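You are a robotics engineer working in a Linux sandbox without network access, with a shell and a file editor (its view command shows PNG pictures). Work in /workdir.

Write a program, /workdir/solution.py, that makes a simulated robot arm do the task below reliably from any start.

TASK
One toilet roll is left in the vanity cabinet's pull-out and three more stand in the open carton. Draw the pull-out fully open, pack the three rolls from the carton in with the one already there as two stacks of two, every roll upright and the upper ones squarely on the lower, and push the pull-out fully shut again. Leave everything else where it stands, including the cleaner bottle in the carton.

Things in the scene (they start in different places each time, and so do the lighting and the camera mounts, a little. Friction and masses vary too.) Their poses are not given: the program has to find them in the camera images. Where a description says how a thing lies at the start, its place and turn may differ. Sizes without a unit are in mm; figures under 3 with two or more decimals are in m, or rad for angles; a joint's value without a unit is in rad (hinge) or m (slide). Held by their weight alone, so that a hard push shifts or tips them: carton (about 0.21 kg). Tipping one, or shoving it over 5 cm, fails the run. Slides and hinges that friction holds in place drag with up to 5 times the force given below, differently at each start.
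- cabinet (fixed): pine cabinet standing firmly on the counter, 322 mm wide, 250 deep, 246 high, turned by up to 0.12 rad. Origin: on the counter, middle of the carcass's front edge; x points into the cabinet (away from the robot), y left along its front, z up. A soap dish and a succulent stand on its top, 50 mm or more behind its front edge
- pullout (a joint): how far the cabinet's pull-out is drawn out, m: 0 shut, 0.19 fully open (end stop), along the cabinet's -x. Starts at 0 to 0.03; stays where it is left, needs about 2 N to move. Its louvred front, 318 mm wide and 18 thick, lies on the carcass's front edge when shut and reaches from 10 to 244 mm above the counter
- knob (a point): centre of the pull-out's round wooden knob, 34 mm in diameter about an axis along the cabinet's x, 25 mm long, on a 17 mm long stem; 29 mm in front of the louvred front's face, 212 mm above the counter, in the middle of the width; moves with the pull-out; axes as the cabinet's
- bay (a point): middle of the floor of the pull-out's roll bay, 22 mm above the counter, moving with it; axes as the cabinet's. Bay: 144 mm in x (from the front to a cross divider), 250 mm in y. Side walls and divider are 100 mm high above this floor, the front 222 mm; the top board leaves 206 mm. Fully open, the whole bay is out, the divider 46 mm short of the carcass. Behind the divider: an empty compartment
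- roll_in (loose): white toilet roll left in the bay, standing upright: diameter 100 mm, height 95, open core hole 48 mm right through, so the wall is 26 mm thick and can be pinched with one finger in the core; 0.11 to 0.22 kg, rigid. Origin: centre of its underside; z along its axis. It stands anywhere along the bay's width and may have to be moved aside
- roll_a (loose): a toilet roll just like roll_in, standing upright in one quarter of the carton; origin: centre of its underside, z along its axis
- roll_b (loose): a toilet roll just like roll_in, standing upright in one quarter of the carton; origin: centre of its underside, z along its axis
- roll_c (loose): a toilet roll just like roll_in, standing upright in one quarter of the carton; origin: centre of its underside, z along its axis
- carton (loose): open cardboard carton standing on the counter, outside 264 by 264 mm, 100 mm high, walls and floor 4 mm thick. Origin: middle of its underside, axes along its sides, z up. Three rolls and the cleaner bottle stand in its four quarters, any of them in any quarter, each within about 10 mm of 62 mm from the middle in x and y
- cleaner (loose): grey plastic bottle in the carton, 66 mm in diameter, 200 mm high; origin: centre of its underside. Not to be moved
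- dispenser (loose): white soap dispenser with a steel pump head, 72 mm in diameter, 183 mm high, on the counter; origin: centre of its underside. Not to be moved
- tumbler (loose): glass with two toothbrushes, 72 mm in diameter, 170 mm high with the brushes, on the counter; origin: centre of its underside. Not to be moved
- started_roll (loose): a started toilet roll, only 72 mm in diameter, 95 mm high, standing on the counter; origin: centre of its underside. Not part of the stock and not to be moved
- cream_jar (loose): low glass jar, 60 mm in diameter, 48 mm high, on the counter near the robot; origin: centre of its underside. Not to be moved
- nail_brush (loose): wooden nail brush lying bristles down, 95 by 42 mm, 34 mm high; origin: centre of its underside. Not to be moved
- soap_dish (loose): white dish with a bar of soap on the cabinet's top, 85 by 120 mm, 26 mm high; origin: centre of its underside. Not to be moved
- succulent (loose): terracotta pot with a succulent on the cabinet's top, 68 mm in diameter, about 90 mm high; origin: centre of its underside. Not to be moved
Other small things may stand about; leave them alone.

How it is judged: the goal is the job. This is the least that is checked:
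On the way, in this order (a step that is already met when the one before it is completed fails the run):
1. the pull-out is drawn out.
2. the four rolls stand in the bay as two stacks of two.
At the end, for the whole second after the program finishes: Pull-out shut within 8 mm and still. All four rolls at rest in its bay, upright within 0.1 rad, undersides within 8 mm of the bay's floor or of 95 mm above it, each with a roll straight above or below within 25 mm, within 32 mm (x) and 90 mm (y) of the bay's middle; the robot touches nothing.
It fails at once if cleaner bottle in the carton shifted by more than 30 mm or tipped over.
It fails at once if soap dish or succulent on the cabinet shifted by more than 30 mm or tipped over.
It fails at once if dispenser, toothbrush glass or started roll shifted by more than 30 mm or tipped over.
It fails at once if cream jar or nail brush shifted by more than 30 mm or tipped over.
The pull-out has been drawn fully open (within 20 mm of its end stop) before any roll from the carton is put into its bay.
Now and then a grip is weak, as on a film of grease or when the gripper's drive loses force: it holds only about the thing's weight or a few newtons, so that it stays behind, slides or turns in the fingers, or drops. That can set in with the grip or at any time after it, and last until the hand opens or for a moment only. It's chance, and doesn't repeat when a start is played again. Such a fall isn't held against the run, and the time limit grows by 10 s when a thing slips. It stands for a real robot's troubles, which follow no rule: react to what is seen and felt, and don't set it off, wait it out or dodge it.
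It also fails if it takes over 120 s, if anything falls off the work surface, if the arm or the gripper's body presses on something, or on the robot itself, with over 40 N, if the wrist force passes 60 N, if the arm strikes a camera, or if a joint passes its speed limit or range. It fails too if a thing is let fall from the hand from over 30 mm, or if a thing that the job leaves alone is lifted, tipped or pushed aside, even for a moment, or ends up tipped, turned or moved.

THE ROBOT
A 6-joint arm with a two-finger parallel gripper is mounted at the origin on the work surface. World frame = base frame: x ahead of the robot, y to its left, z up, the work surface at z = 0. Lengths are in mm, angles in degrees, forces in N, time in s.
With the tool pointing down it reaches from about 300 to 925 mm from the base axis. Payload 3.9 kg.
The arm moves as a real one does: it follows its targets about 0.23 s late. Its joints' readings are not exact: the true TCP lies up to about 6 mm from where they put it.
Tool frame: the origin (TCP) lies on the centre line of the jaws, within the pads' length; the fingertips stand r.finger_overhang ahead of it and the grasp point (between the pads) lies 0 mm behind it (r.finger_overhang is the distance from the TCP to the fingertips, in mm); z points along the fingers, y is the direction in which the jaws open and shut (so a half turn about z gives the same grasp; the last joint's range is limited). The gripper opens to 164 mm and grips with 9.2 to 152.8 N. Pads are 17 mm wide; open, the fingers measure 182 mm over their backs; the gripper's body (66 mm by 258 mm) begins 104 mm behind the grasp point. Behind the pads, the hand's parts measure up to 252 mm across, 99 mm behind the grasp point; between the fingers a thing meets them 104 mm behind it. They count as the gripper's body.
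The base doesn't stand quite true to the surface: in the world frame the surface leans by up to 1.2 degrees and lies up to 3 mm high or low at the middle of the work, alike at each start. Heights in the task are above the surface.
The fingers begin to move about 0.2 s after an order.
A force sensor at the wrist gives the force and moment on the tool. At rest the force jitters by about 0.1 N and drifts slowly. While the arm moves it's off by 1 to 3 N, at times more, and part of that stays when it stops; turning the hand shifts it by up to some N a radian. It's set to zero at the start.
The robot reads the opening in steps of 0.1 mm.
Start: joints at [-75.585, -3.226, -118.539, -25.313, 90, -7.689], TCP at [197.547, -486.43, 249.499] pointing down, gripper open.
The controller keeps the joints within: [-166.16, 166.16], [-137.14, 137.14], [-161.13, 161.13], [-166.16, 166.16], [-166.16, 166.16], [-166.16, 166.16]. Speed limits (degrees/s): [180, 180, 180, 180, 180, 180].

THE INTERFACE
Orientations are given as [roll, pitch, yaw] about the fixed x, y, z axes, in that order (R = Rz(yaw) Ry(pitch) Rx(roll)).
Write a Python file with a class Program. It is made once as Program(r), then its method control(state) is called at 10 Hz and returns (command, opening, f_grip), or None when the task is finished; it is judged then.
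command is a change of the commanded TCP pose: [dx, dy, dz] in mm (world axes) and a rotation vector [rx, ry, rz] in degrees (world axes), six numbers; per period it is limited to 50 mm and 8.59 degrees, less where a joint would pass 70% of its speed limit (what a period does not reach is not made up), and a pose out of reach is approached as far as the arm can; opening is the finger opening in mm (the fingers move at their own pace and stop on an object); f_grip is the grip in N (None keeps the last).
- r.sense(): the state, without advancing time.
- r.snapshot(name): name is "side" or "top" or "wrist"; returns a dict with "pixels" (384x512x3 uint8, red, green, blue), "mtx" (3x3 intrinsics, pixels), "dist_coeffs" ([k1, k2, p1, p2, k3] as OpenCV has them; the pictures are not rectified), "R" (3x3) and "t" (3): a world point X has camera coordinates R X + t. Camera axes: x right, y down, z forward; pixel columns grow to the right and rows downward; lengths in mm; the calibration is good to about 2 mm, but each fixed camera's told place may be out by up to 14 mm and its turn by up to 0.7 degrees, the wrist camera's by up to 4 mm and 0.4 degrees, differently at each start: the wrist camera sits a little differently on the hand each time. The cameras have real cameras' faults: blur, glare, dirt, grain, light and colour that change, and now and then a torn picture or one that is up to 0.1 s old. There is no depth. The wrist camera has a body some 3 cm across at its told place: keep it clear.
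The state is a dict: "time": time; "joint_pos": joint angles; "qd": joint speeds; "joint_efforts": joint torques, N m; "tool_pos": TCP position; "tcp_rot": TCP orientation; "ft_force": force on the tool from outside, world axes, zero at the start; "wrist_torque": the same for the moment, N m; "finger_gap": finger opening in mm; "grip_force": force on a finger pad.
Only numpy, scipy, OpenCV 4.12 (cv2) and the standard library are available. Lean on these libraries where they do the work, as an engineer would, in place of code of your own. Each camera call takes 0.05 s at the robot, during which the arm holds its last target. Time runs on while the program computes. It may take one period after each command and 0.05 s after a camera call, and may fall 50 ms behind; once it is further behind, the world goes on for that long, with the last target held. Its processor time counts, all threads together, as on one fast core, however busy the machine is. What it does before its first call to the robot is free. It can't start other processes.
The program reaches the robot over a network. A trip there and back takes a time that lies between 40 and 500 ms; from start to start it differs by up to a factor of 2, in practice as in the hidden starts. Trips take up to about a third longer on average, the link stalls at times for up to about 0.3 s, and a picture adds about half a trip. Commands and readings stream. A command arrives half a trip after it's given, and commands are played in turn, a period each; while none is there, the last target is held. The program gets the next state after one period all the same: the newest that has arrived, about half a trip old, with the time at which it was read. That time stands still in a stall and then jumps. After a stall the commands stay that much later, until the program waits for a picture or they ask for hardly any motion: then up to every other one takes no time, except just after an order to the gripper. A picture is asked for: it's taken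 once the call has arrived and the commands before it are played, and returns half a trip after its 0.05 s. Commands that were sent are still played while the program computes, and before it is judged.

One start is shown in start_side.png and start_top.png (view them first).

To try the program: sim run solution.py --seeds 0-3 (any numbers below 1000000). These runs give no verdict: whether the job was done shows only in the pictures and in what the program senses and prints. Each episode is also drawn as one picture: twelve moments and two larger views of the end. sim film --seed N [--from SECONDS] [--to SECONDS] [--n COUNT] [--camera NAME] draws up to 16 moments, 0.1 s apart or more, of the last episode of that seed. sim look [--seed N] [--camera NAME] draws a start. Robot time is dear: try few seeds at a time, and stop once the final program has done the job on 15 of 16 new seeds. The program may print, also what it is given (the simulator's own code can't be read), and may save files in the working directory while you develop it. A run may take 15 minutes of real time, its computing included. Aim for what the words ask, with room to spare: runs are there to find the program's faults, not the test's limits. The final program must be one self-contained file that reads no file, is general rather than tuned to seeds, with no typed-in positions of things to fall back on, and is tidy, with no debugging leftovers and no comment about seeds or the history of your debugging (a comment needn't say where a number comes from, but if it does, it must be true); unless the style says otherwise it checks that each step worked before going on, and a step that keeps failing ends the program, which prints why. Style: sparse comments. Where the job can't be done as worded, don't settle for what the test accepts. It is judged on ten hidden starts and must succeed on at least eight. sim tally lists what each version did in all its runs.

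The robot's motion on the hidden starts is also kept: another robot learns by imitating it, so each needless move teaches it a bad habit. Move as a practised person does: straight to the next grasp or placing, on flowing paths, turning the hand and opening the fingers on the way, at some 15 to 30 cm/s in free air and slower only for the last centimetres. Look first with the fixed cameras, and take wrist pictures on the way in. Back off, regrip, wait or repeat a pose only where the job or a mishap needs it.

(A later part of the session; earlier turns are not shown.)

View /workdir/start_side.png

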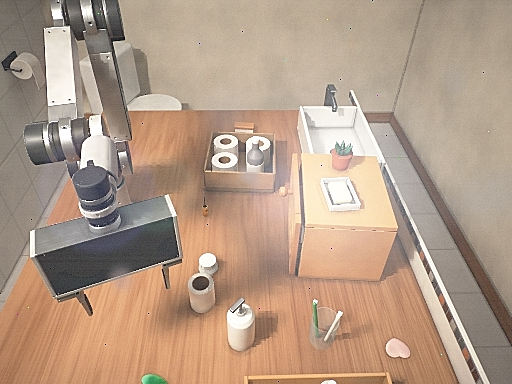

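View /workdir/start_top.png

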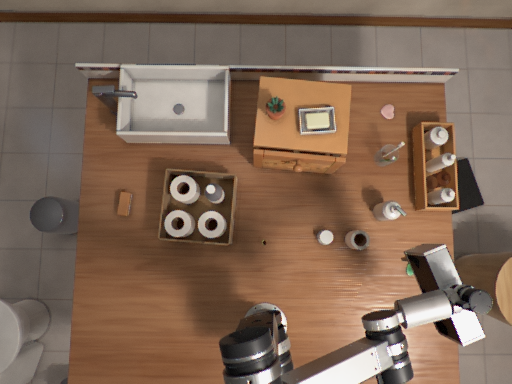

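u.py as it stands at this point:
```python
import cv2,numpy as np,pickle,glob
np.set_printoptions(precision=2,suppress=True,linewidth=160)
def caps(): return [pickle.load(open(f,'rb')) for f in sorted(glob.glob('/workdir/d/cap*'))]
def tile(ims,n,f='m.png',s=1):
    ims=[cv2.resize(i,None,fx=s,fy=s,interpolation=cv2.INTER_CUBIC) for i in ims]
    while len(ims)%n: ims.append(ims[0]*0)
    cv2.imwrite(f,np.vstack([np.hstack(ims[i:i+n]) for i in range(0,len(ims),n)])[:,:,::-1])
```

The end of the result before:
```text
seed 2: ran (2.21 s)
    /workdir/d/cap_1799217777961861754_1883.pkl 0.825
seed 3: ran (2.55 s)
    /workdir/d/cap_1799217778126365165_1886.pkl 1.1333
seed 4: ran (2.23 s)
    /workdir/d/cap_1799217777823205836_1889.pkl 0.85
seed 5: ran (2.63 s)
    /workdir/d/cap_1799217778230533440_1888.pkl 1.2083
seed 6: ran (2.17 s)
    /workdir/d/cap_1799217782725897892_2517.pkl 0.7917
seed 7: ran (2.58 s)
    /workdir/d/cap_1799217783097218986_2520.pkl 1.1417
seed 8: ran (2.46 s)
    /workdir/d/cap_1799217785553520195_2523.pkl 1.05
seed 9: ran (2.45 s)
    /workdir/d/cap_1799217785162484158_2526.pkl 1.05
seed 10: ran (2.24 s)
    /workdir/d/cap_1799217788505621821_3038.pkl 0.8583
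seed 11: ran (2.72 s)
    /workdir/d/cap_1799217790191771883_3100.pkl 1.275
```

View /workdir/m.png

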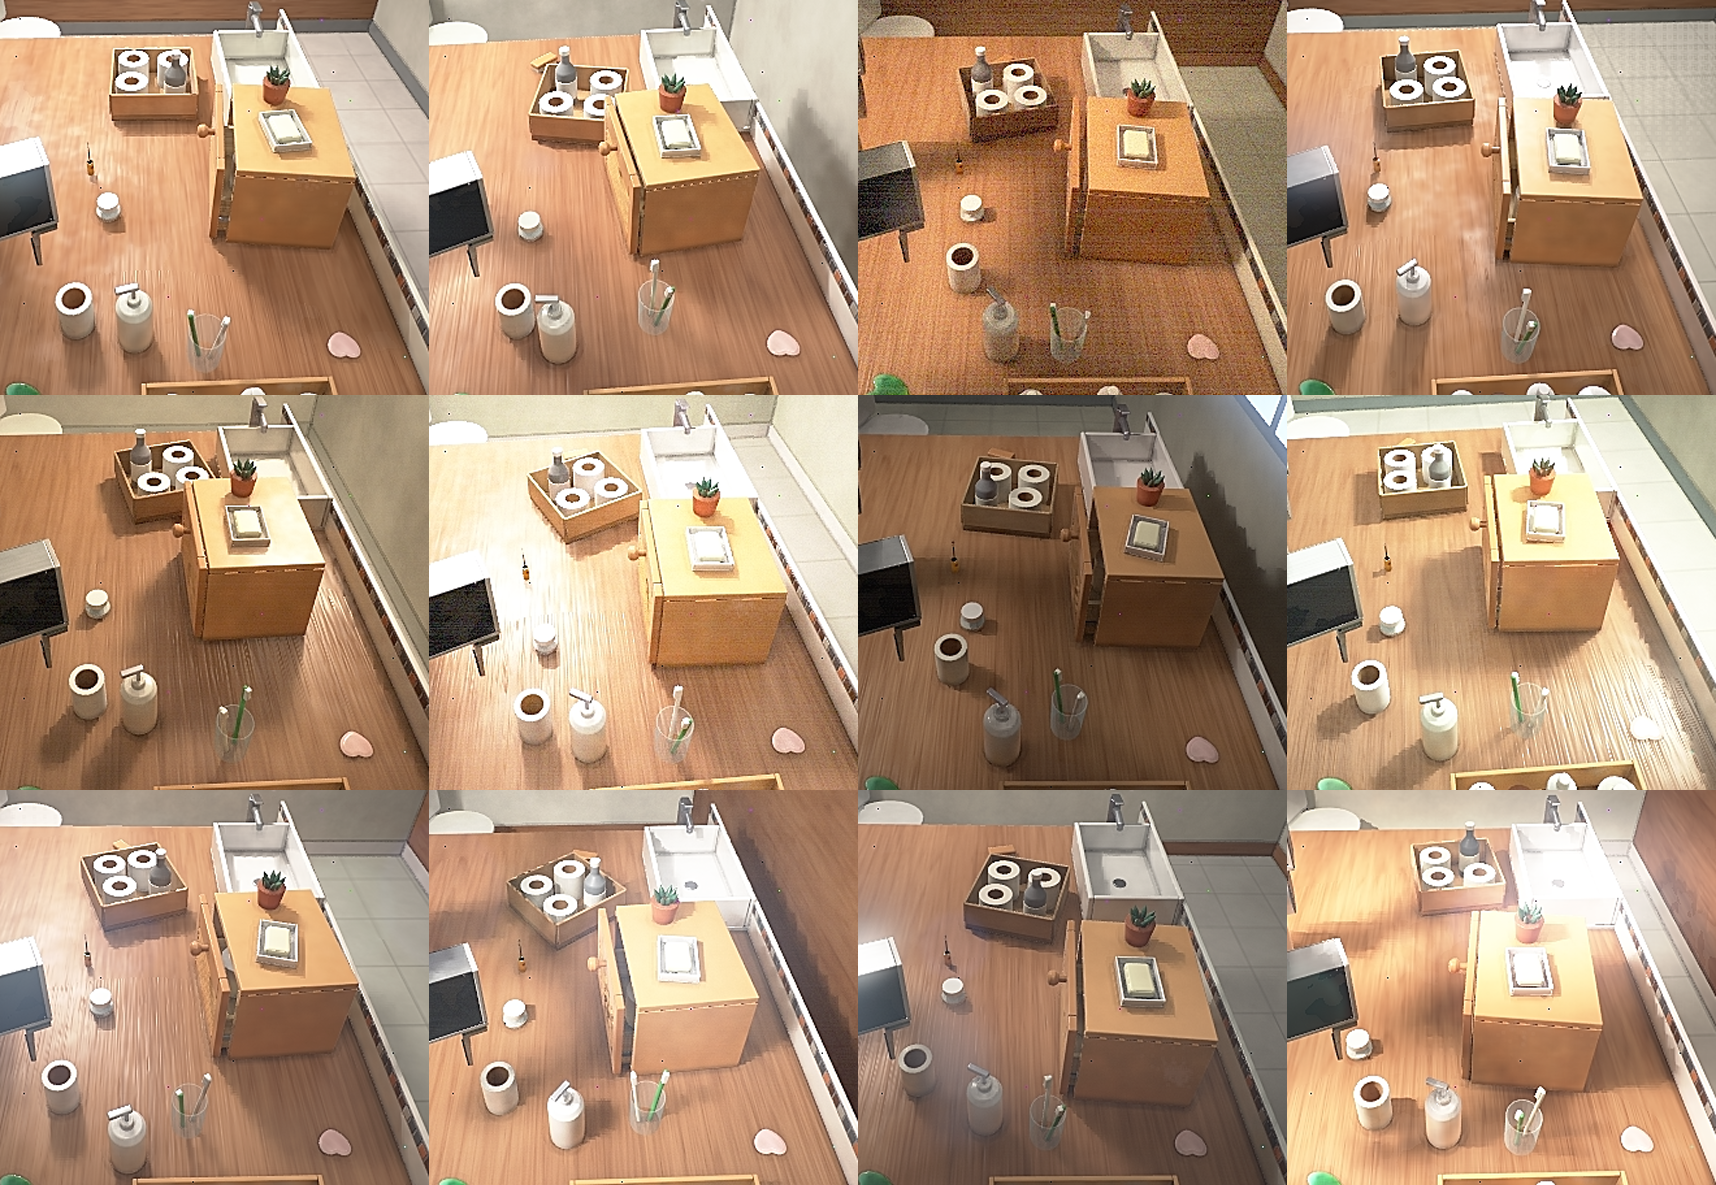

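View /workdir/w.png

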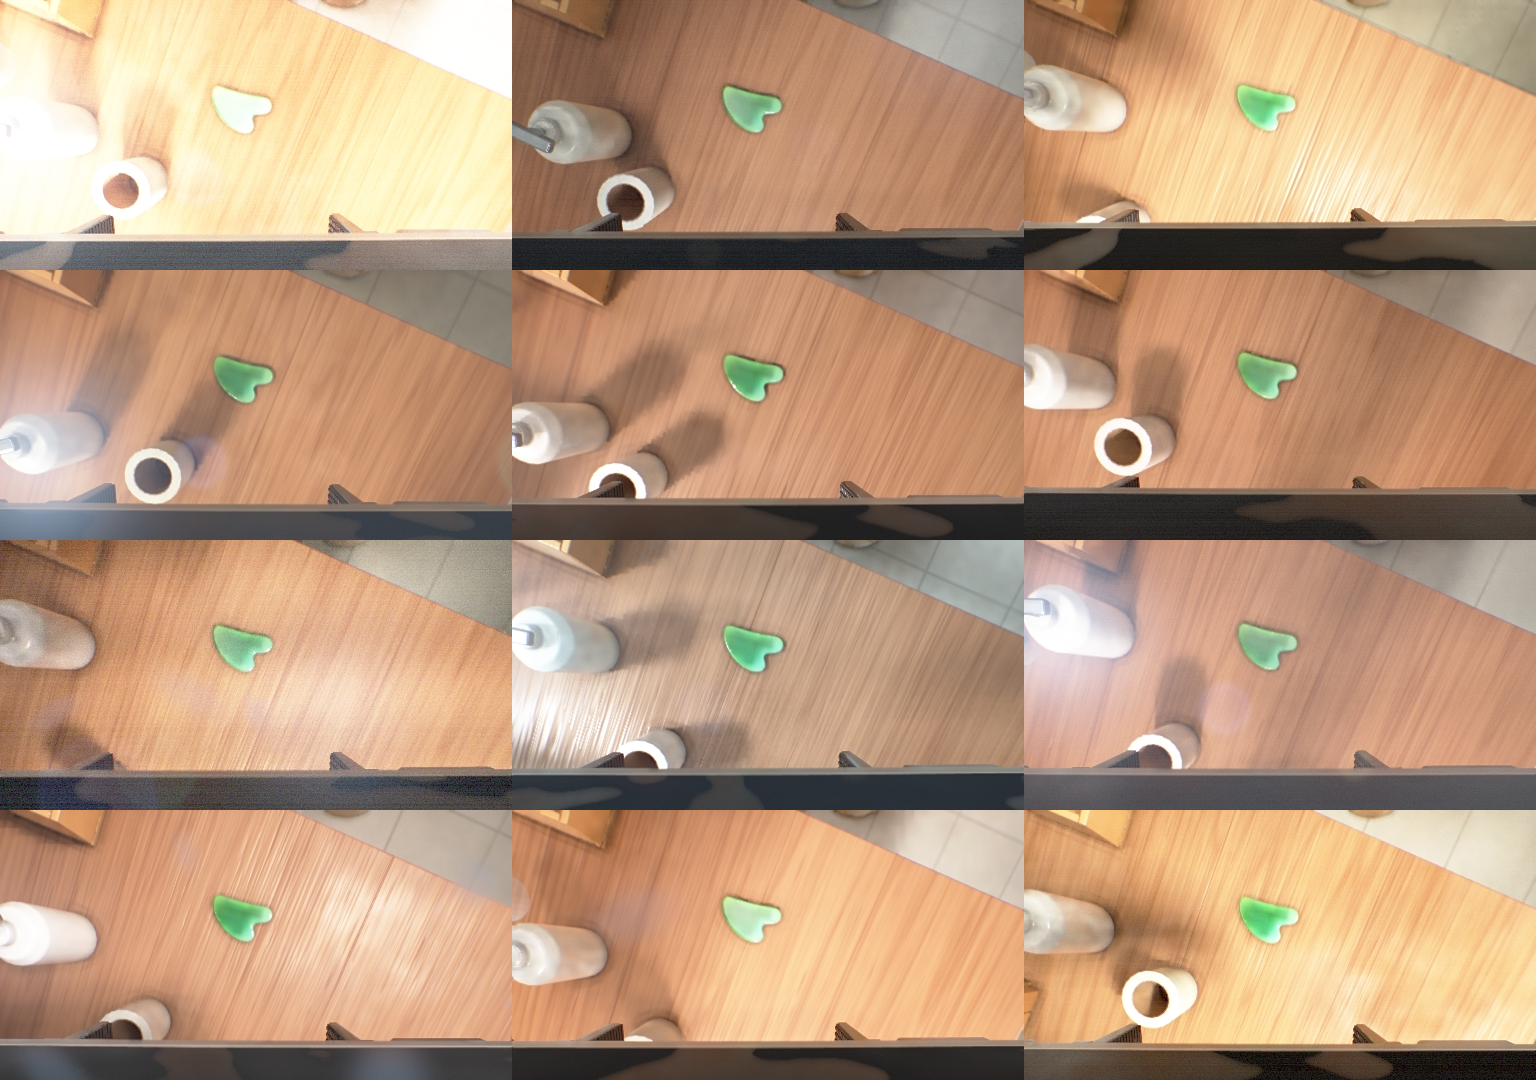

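```bash
cd /workdir; cat > vis.py <<'E'
import cv2, numpy as np
from scipy.ndimage import map_coordinates
from scipy.optimize import least_squares
from scipy.spatial.transform import Rotation

def rot2(a):
    c, s = np.cos(a), np.sin(a)
    return np.array([[c, -s], [s, c]])

class View:
    def __init__(self, shot):
        self.rgb = np.asarray(shot["pixels"])
        self.K = np.asarray(shot["mtx"], float)
        self.dist = np.asarray(shot["dist_coeffs"], float)
        self.R = np.asarray(shot["R"], float)
        self.t = np.asarray(shot["t"], float)
    @property
    def centre(self): return -self.R.T @ self.t
    def project(self, pts):
        c = np.asarray(pts, float) @ self.R.T + self.t
        x, y = c[..., 0] / c[..., 2], c[..., 1] / c[..., 2]
        k1, k2, p1, p2, k3 = self.dist
        r2 = np.minimum(x * x + y * y, 1.2)
        g = 1 + r2 * (k1 + r2 * (k2 + r2 * k3))
        u = x * g + 2 * p1 * x * y + p2 * (r2 + 2 * x * x)
        v = y * g + 2 * p2 * x * y + p1 * (r2 + 2 * y * y)
        return np.stack([self.K[0, 0] * u + self.K[0, 2], self.K[1, 1] * v + self.K[1, 2]], -1)
    def plan(self, xs, ys, z, img=None):
        X, Y = np.meshgrid(xs, ys, indexing="ij")
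        uv = self.project(np.stack([X, Y, np.full(X.shape, z)], -1)).astype(np.float32)
        return cv2.remap(self.rgb if img is None else img, uv, None, cv2.INTER_LINEAR)
E
python3 -c "
from u import *; from vis import *
c=caps()
tile([View(d['top'][0]).plan(np.arange(1000,300,-2.),np.arange(520,-380,-2.),246) for d in c],4,'m.png')
"
```

View /workdir/m.png

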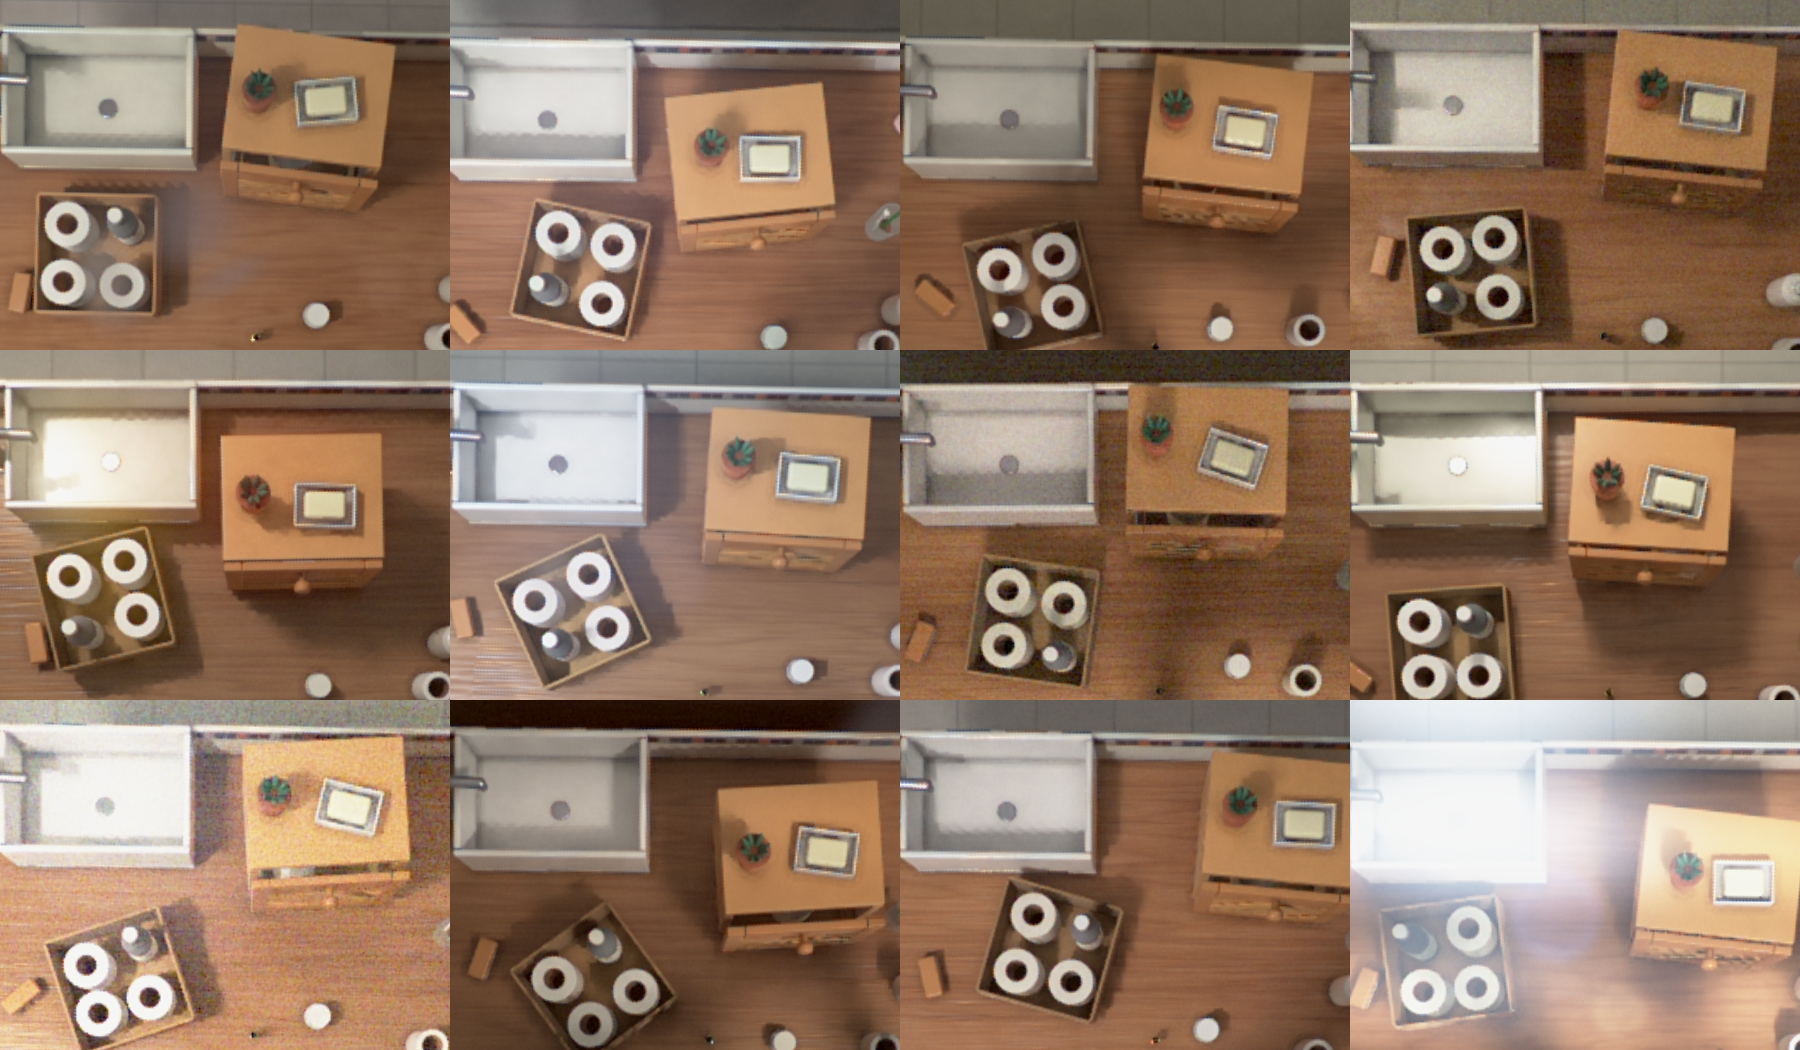

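```bash
cd /workdir; cat >> vis.py <<'E'

from itertools import combinations
def plan(view, img, origin, yaw, xs, ys, z):
    grid = np.stack(np.meshgrid(xs, ys, indexing="ij"), -1) @ rot2(yaw).T + origin
    uv = view.project(np.dstack([grid, np.full(grid.shape[:2], z)])).astype(np.float32)
    return cv2.remap(img, uv, None, cv2.INTER_LINEAR, borderMode=cv2.BORDER_REPLICATE), grid

def find_cabinet(view):
    r, g, b = cv2.split(cv2.GaussianBlur(view.rgb.astype(np.float32), (0, 0), 0.8))
    pine = 0.3 * r + 0.7 * g - 0.8 * b
    step = 4.0
    nx, ny = round(250 / step), round(322 / step)
    best = (-np.inf,)
    for yaw in np.linspace(-0.15, 0.15, 13):
        p, grid = plan(view, pine, (0, 0), yaw, np.arange(300, 1200, step), np.arange(-700, 700, step), 246)
        gx = cv2.blur(np.tanh(cv2.Sobel(p, -1, 0, 1) / 50), (ny, 1), anchor=(0, 0))
        gy = cv2.blur(np.tanh(cv2.Sobel(p, -1, 1, 0) / 50), (1, nx), anchor=(0, 0))
        score = 0.5*gx[:-nx, :-ny] - gx[nx:, :-ny] + gy[:-nx, :-ny] - gy[:-nx, ny:]
        i, j = np.unravel_index(score.argmax(), score.shape)
        if score[i, j] > best[0]:
            best = (score[i, j], grid[i, j + ny // 2], yaw)
    return best

def ring_peaks(view, z, xs, ys, n):
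    step = xs[1]-xs[0]
    p, grid = plan(view, view.rgb[..., 2].astype(np.float32), (0, 0), 0, xs, ys, z)
    k = np.arange(-round(58/step), round(58/step)+1) * step
    rad = np.hypot(*np.meshgrid(k, k))
    tpl = cv2.GaussianBlur(((rad > 24) & (rad < 50)).astype(np.float32), (0, 0), 2.5/step)
    score = cv2.matchTemplate(p, tpl, cv2.TM_CCOEFF_NORMED)
    h = len(k)//2
    out=[]
    for _ in range(n):
        _, s, _, (j, i) = cv2.minMaxLoc(score)
        out.append((s, grid[i+h, j+h]))
        cv2.circle(score, (j, i), round(70/step), -1, -1)
    return out
E
cat > t1.py <<'E'
from u import *; from vis import *; import time
ims=[]
for d in caps():
    v=View(d['top'][0]); t=time.process_time()
    s,o,yaw=find_cabinet(v); t1=time.process_time()
    pk=ring_peaks(v,99,np.arange(100,1000,3.),np.arange(-700,700,3.),5)
    print(round(s,2),o,round(yaw,2),[(round(a,2),tuple(b.astype(int).tolist())) for a,b in pk],round(t1-t,3),round(time.process_time()-t1,3))
    im=cv2.resize(v.rgb,None,fx=2,fy=2)
    c=np.array([[0,-161],[0,161],[250,161],[250,-161]])@rot2(yaw).T+o
    cv2.polylines(im,[(v.project(np.c_[c,[246]*4])*2+.5).round().astype(np.int32)],True,(0,0,255))
    for a,b in pk[:3]: cv2.circle(im,tuple((v.project([*b,99])*2+.5).round().astype(int).tolist()),3,(0,255,0))
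    ims.append(im[100:560,250:850])
tile(ims,3)
E
python3 t1.py
```

View /workdir/m.png

```text
3.4 [683.13 -81.81] -0.12 [(0.95, (442, 308)), (0.95, (451, 440)), (0.95, (580, 431)), (0.62, (322, -421)), (0.5, (271, -634))] 0.106 0.017
3.42 [575.96 -90.95] 0.1 [(0.96, (562, 338)), (0.95, (535, 215)), (0.95, (406, 242)), (0.57, (307, -385)), (0.54, (265, -607))] 0.131 0.02
3.21 [ 626.83 -123.19] -0.1 [(0.97, (397, 215)), (0.94, (514, 236)), (0.92, (478, 359)), (0.58, (343, -334)), (0.51, (553, -481))] 0.105 0.016
3.25 [ 676.58 -148.29] -0.1 [(0.96, (523, 371)), (0.96, (547, 254)), (0.96, (418, 248)), (0.64, (292, -418)), (0.52, (631, -496))] 0.102 0.017
3.35 [586.32 -85.37] 0.02 [(0.97, (607, 302)), (0.97, (487, 275)), (0.96, (574, 425)), (0.63, (325, -397)), (0.48, (841, 41))] 0.112 0.018
3.24 [ 633.4  -147.84] -0.05 [(0.96, (580, 269)), (0.95, (460, 227)), (0.95, (520, 389)), (0.62, (343, -418)), (0.48, (601, -481))] 0.096 0.016
3.23 [677.99 -88.98] -0.03 [(0.95, (418, 350)), (0.92, (511, 215)), (0.91, (541, 341)), (0.57, (340, -325)), (0.49, (265, -640))] 0.095 0.016
3.41 [608.18 -73.78] -0.08 [(0.95, (355, 293)), (0.95, (478, 425)), (0.94, (352, 416)), (0.61, (301, -388)), (0.47, (883, 35))] 0.097 0.017
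3.35 [ 671.57 -134.6 ] 0.05 [(0.93, (415, 245)), (0.92, (379, 359)), (0.91, (487, 386)), (0.62, (307, -382)), (0.46, (280, -628))] 0.098 0.017
3.18 [ 582.08 -187.14] 0.05 [(0.96, (427, 164)), (0.94, (355, 266)), (0.91, (454, 347)), (0.51, (301, -397)), (0.45, (835, 335))] 0.103 0.017
3.13 [ 639.53 -237.03] -0.1 [(0.97, (448, 200)), (0.96, (472, 320)), (0.94, (595, 284)), (0.58, (283, -352)), (0.53, (253, -625))] 0.109 0.018
3.29 [ 530.74 -203.76] -0.12 [(0.95, (439, 299)), (0.95, (430, 416)), (0.9, (571, 314)), (0.59, (301, -433)), (0.46, (781, 227))] 0.102 0.018
```

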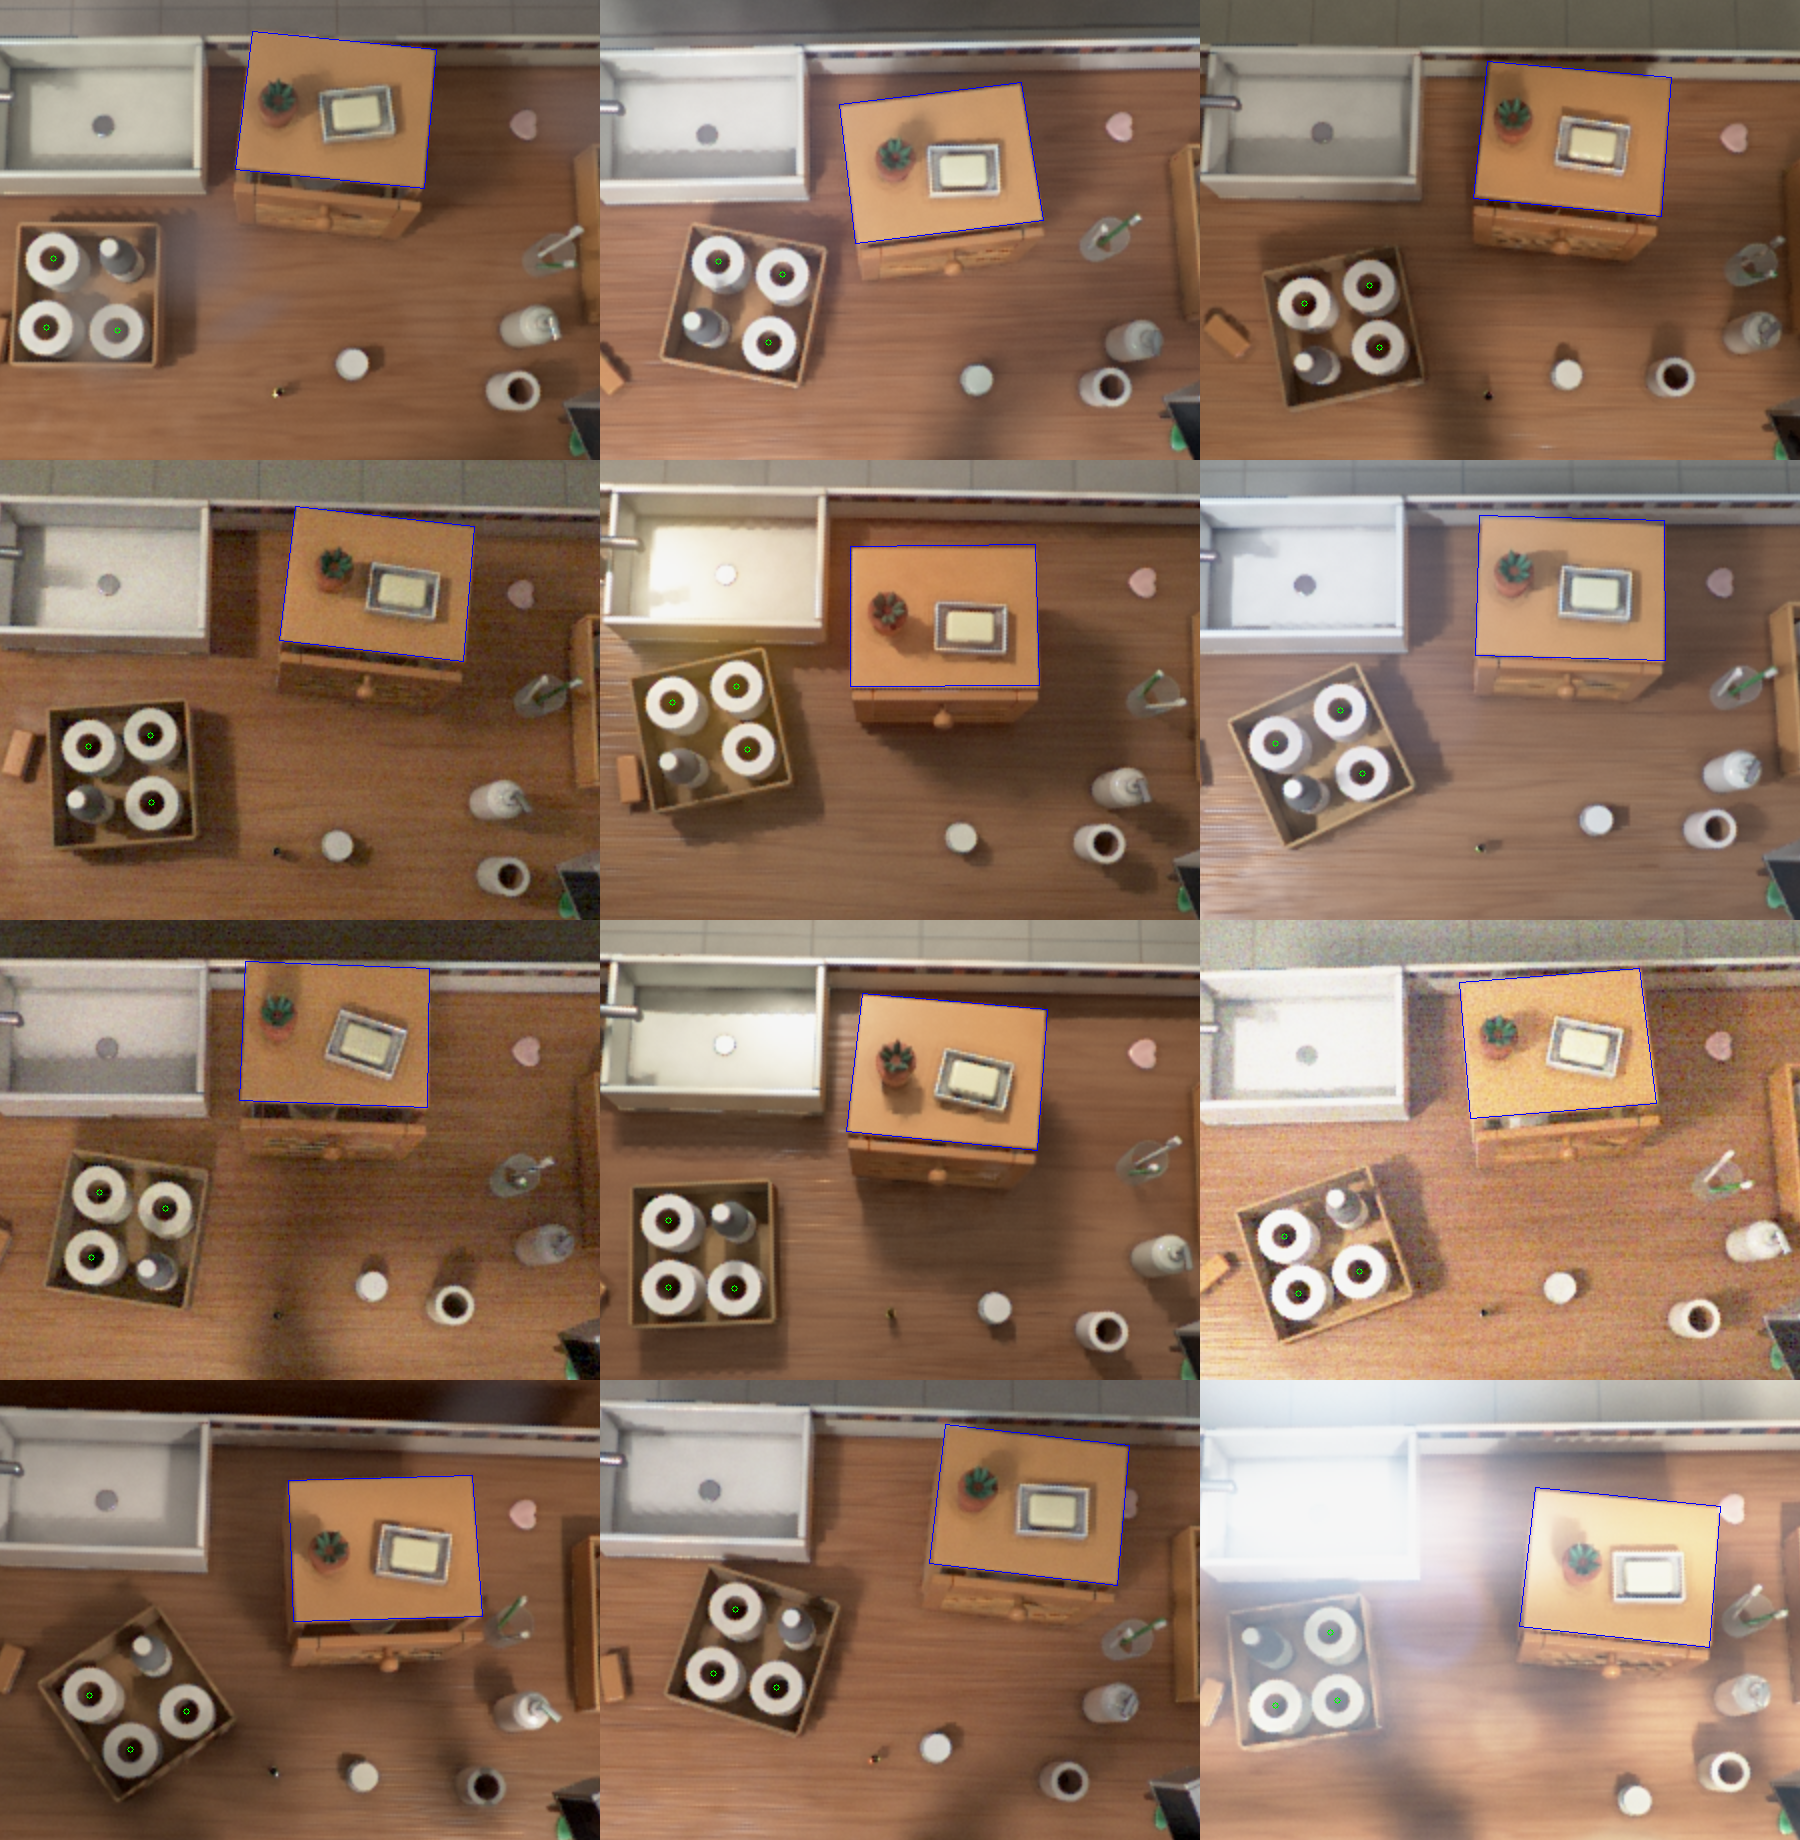

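```bash
cd /workdir; cat > ex1.py <<'E'
import sys; sys.path.insert(0,'/workdir')
import pickle,time
exec(open('/workdir/vis.py').read())
class Program:
    def __init__(s,r):
        s.r=r; s.st=r.sense(); s.p=np.r_[s.st['tool_pos'],s.st['tcp_rot'][2]]; s.op=164; s.g=s.run(); s.log=[]; s.shots=[]
    def control(s,st):
        s.st=st; s.log.append((st,s.p.copy()))
        try: d=next(s.g)
        except StopIteration:
            f='/workdir/d/ex1_%d.pkl'%time.time_ns(); pickle.dump((s.log,s.shots),open(f,'wb')); print(f); return None
        s.p=s.p+d
        return [d[0],d[1],d[2],0,0,d[3]],s.op,20
    def go(s,q):
        a=s.p.copy(); q=np.array(q,float); n=int(max(np.linalg.norm((q-a)[:3])/18,abs(q-a)[3]/4,5))
        for i in range(1,n+1):
            yield a+(q-a)*(1-np.cos(np.pi*i/n))/2-s.p
    def wait(s,n):
        for i in range(n): yield np.zeros(4)
    def shot(s,n='wrist'):
        c=s.r.snapshot(n); s.shots.append((n,c,s.p.copy(),s.r.sense())); return View(c)
    def run(s):
        v=s.shot('top'); _,o,yaw=find_cabinet(v); pk=ring_peaks(v,99,np.arange(100,1000,3.),np.arange(-700,700,3.),3)
        s.shot()
        s.op=60
        yield from s.go([*(o+rot2(yaw)@[-120,0]),290,np.degrees(yaw)])
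        s.shot(); yield from s.wait(4); s.shot(); s.shot('side')
        yield from s.go([*(o+rot2(yaw)@[-62,0]),290,np.degrees(yaw)]); yield from s.wait(4); s.shot()
        c=np.mean([b for a,b in pk],0)
        yield from s.go([c[0]-60,c[1],250,0]); yield from s.wait(4); s.shot()
        yield from s.go([c[0],c[1]-60,250,90]); s.op=0; yield from s.wait(8); s.shot(); s.shot('side')
        s.op=50
        yield from s.go([c[0]+60,c[1],250,170]); yield from s.wait(4); s.shot()
E
sim run ex1.py --seeds 0-1; python3 -c "
from u import *
ims=[]
for f in sorted(glob.glob('d/ex1*')):
    log,sh=pickle.load(open(f,'rb'))
    ims+=[c['pixels'] for n,c,p,st in sh[2:]]
    for n,c,p,st in sh:
        if n=='wrist': print(p,st['tool_pos'],st['tcp_rot'],-c['R'].T@c['t'],st['ft_force'])
for st,p in log[:50]: print(round(st['time'],2),p,st['tool_pos'],st['finger_gap'],st['ft_force'])
tile(ims,4)
"
```

View /workdir/m.png

```text
seed 0: ran (17.86 s, 0.17 s of it while the program computed)
  peaks (forces smoothed over 0.04 s; joint_speed as a share of its limit): {'wrist_N': 1.18, 'joint_speed': 0.38}
  printed:
    /workdir/d/ex1_1799217884394777906.pkl
seed 1: ran (16.53 s, 0.17 s of it while the program computed)
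  peaks (forces smoothed over 0.04 s; joint_speed as a share of its limit): {'wrist_N': 1.27, 'joint_speed': 0.38}
  printed:
    /workdir/d/ex1_1799217883511115418.pkl
seed 0 drawn, picture: /workdir/pics/film_14_0.png
seed 1 drawn, picture: /workdir/pics/film_14_1.png
2 run
[ 197.45 -486.03  248.89  -67.9 ] [ 197.43 -486.02  248.89] [-179.99    0.08  -67.89] [ 200.24 -557.57  471.35] [-0.    0.15 -0.07]
[ 456.56 -102.93  290.      5.73] [ 454.37 -106.3   290.17] [-180.      0.01    5.15] [ 518.31 -132.39  511.94] [ 0.92  1.54 -0.69]
[ 456.56 -102.93  290.      5.73] [ 456.64 -103.36  290.59] [-180.      0.      5.73] [ 525.74 -120.89  513.14] [ 0.11  1.34 -0.25]
[514.27 -97.14 290.     5.73] [514.11 -97.58 290.67] [180.    -0.01   5.73] [ 582.61 -115.1   513.17] [0.03 0.95 0.08]
[441. 265. 250.   0.] [441.13 264.39 250.63] [-180.     -0.     -0.01] [508.21 239.69 473.2 ] [0.11 0.81 0.04]
[501. 205. 250.  90.] [501.09 204.6  250.6 ] [-180.    0.   90.] [525.39 271.64 473.17] [-0.26  1.15 -0.04]
[561. 265. 250. 170.] [561.12 264.59 250.65] [179.99   0.01 169.97] [499.36 300.1  473.22] [-1.08  0.51  0.11]
[ 197.44 -486.05  248.92  -67.89] [ 197.42 -486.04  248.88] [-179.99    0.08  -67.9 ] [ 200.24 -557.57  471.36] [-0.03  0.02  0.02]
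[564.07 -66.85 290.    -7.16] [562.21 -69.51 290.32] [180.     0.    -7.49] [ 621.01 -107.73  512.4 ] [-0.83 -0.13 -0.05]
[564.07 -66.85 290.    -7.16] [564.17 -67.25 290.57] [-180.      0.     -7.17] [627.64 -99.75 513.14] [-1.03 -0.33 -0.41]
[621.61 -74.08 290.    -7.16] [621.44 -74.41 290.65] [180.    -0.    -7.16] [ 684.3  -106.8   513.17] [-1.11 -0.16 -0.05]
[431. 393. 250.   0.] [431.18 392.51 250.6 ] [-180.     -0.     -0.01] [498.28 368.01 473.17] [-1.19 -0.78  0.12]
[491. 333. 250.  90.] [491.13 332.61 250.57] [-180.     -0.     89.99] [515.41 399.66 473.16] [-0.62 -1.64 -0.03]
[551. 393. 250. 170.] [551.1  392.51 250.59] [180.    -0.   169.93] [489.4  428.1  473.14] [ 0.05 -1.73  0.12]
0.0 [ 197.44 -486.05  248.92  -67.89] [ 197.44 -486.05  248.92] 164.04 [0. 0. 0.]
0.82 [ 198.38 -484.97  249.03  -67.74] [ 197.44 -486.01  248.89] 164.04 [-0.06 -0.01 -0.03]
0.93 [ 201.19 -481.75  249.34  -67.27] [ 197.44 -486.02  248.89] 164.04 [-0.01 -0.02 -0.05]
1.02 [ 205.84 -476.43  249.86  -66.5 ] [ 197.46 -486.01  248.89] 164.04 [-0.06 -0.08 -0.08]
1.12 [ 212.29 -469.06  250.59  -65.43] [ 197.7  -485.9   249.04] 163.8 [-0.39 -0.14 -0.39]
1.23 [ 220.47 -459.71  251.5   -64.08] [ 199.26 -484.67  249.64] 153.72 [-0.1  -0.46 -0.03]
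1.33 [ 230.29 -448.48  252.6   -62.45] [ 202.58 -480.86  250.08] 138.24 [-1.31 -0.23 -0.25]
1.43 [ 241.66 -435.48  253.88  -60.57] [ 206.9  -475.87  250.51] 124.56 [-0.5  -0.39 -1.11]
1.52 [ 254.45 -420.85  255.31  -58.45] [ 213.34 -468.63  251.28] 109.68 [-1.04  0.08  0.19]
1.62 [ 268.54 -404.74  256.89  -56.11] [ 221.3  -459.63  252.2 ] 94.80000000000001 [-0.28  0.45  0.59]
1.73 [ 283.78 -387.32  258.6   -53.59] [ 230.66 -449.1   253.26] 79.92 [-0.22  0.35 -0.63]
1.82 [ 300.02 -368.75  260.42  -50.9 ] [ 241.61 -436.74  254.48] 65.28 [-0.53 -0.09  0.  ]
1.93 [ 317.09 -349.24  262.33  -48.07] [ 254.09 -422.7   255.93] 60.6 [ 0.52  0.16 -0.22]
2.02 [ 334.8  -328.98  264.31  -45.14] [ 267.91 -407.11  257.44] 60.12 [ 0.16  0.07 -0.82]
2.12 [ 352.99 -308.18  266.35  -42.13] [ 282.91 -390.18  259.13] 60.00000000000001 [-1.54  0.12 -0.04]
2.23 [ 371.47 -287.06  268.42  -39.07] [ 298.9  -372.05  260.91] 60.00000000000001 [-1.5  -0.59  0.23]
2.33 [ 390.04 -265.83  270.5   -35.99] [ 315.73 -352.96  262.76] 60.00000000000001 [-0.49  1.03  0.42]
2.42 [ 408.51 -244.71  272.57  -32.93] [ 333.2  -333.07  264.65] 60.00000000000001 [-0.51 -0.04 -0.63]
2.52 [ 426.7  -223.91  274.61  -29.92] [ 350.63 -312.    265.58] 60.00000000000001 [-2.11 -0.22 -0.55]
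2.62 [ 444.42 -203.65  276.59  -26.98] [ 367.18 -292.86  267.29] 60.00000000000001 [-0.79 -0.29 -0.89]
2.73 [ 461.48 -184.14  278.51  -24.15] [ 387.11 -270.26  270.2 ] 60.00000000000001 [ 0.1   0.91 -1.55]
2.83 [ 477.72 -165.58  280.33  -21.47] [ 405.3  -249.38  272.34] 60.00000000000001 [-1.01  0.77  0.23]
2.92 [ 492.96 -148.15  282.03  -18.94] [ 423.27 -228.72  274.37] 60.00000000000001 [ 0.67 -0.13 -0.37]
3.02 [ 507.05 -132.04  283.61  -16.61] [ 440.78 -208.56  276.42] 60.00000000000001 [-0.86 -1.3   1.6 ]
3.12 [ 519.84 -117.41  285.05  -14.49] [ 457.69 -189.06  278.35] 60.00000000000001 [-0.68  0.23 -0.54]
3.23 [ 531.21 -104.41  286.32  -12.6 ] [ 475.1  -168.93  280.35] 60.00000000000001 [-0.04 -0.48 -0.5 ]
3.33 [541.03 -93.18 287.42 -10.98] [ 488.97 -152.89  281.94] 60.00000000000001 [ 0.47 -1.1  -0.53]
3.42 [549.21 -83.83 288.34  -9.62] [ 503.05 -136.57  283.53] 60.00000000000001 [-1.41  0.06  0.5 ]
3.53 [555.66 -76.46 289.06  -8.55] [ 516.87 -120.53  285.11] 60.00000000000001 [ 0.02  0.38 -1.48]
3.62 [560.31 -71.14 289.58  -7.78] [ 526.41 -109.44  286.19] 60.00000000000001 [-1.27 -0.19 -1.4 ]
3.73 [563.13 -67.92 289.89  -7.32] [538.37 -96.09 287.68] 60.00000000000001 [-0.74  0.19 -0.11]
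3.82 [564.07 -66.85 290.    -7.16] [545.57 -88.13 288.49] 60.00000000000001 [ 0.42  0.07 -0.17]
4.27 [564.07 -66.85 290.    -7.16] [563.23 -68.27 290.43] 60.00000000000001 [-0.61 -0.32 -0.07]
4.38 [564.07 -66.85 290.    -7.16] [563.79 -67.68 290.53] 60.00000000000001 [-1.15 -0.07 -0.39]
4.47 [564.07 -66.85 290.    -7.16] [563.98 -67.45 290.56] 60.00000000000001 [-1.11 -0.16 -0.59]
4.57 [564.07 -66.85 290.    -7.16] [564.07 -67.34 290.54] 60.00000000000001 [-1.02 -0.29 -0.4 ]
5.33 [569.56 -67.54 290.    -7.16] [564.18 -67.23 290.58] 60.00000000000001 [-1.17 -0.36 -0.26]
5.43 [583.95 -69.34 290.    -7.16] [564.18 -67.24 290.55] 60.00000000000001 [-1.14 -0.25 -0.39]
5.53 [601.73 -71.58 290.    -7.16] [564.48 -67.27 290.62] 60.00000000000001 [-1.59 -0.38 -0.2 ]
5.64 [616.12 -73.39 290.    -7.16] [567.67 -67.64 290.67] 60.00000000000001 [-3.01 -0.04 -0.27]
5.73 [621.61 -74.08 290.    -7.16] [574.84 -68.59 290.82] 60.00000000000001 [-1.45 -0.55  0.89]
5.83 [621.61 -74.08 290.    -7.16] [586.87 -70.11 290.93] 60.00000000000001 [-1.06 -0.68 -0.35]
5.93 [621.61 -74.08 290.    -7.16] [600.4  -71.87 290.88] 60.00000000000001 [ 0.59 -0.13  0.72]
6.03 [621.61 -74.08 290.    -7.16] [611.07 -73.22 290.63] 60.00000000000001 [ 0.16 -0.19 -0.  ]
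6.13 [621.61 -74.08 290.    -7.16] [616.99 -73.94 290.45] 60.00000000000001 [-0.77 -0.37 -0.39]
6.57 [621.02 -72.61 289.87  -7.14] [621.59 -74.45 290.67] 60.00000000000001 [-1.12 -0.28 -0.19]
6.67 [619.22 -68.22 289.5   -7.07] [621.67 -74.43 290.68] 60.00000000000001 [-0.99 -0.16 -0.11]
6.78 [616.27 -60.97 288.88  -6.96] [621.71 -74.36 290.63] 60.00000000000001 [-1.13 -0.3  -0.07]
6.87 [612.18 -50.95 288.02  -6.81] [621.76 -73.71 290.64] 60.00000000000001 [-0.7  -0.36  0.1 ]
6.97 [607.01 -38.28 286.93  -6.61] [620.72 -71.34 290.2 ] 60.00000000000001 [-1.06 -0.84 -0.02]
```

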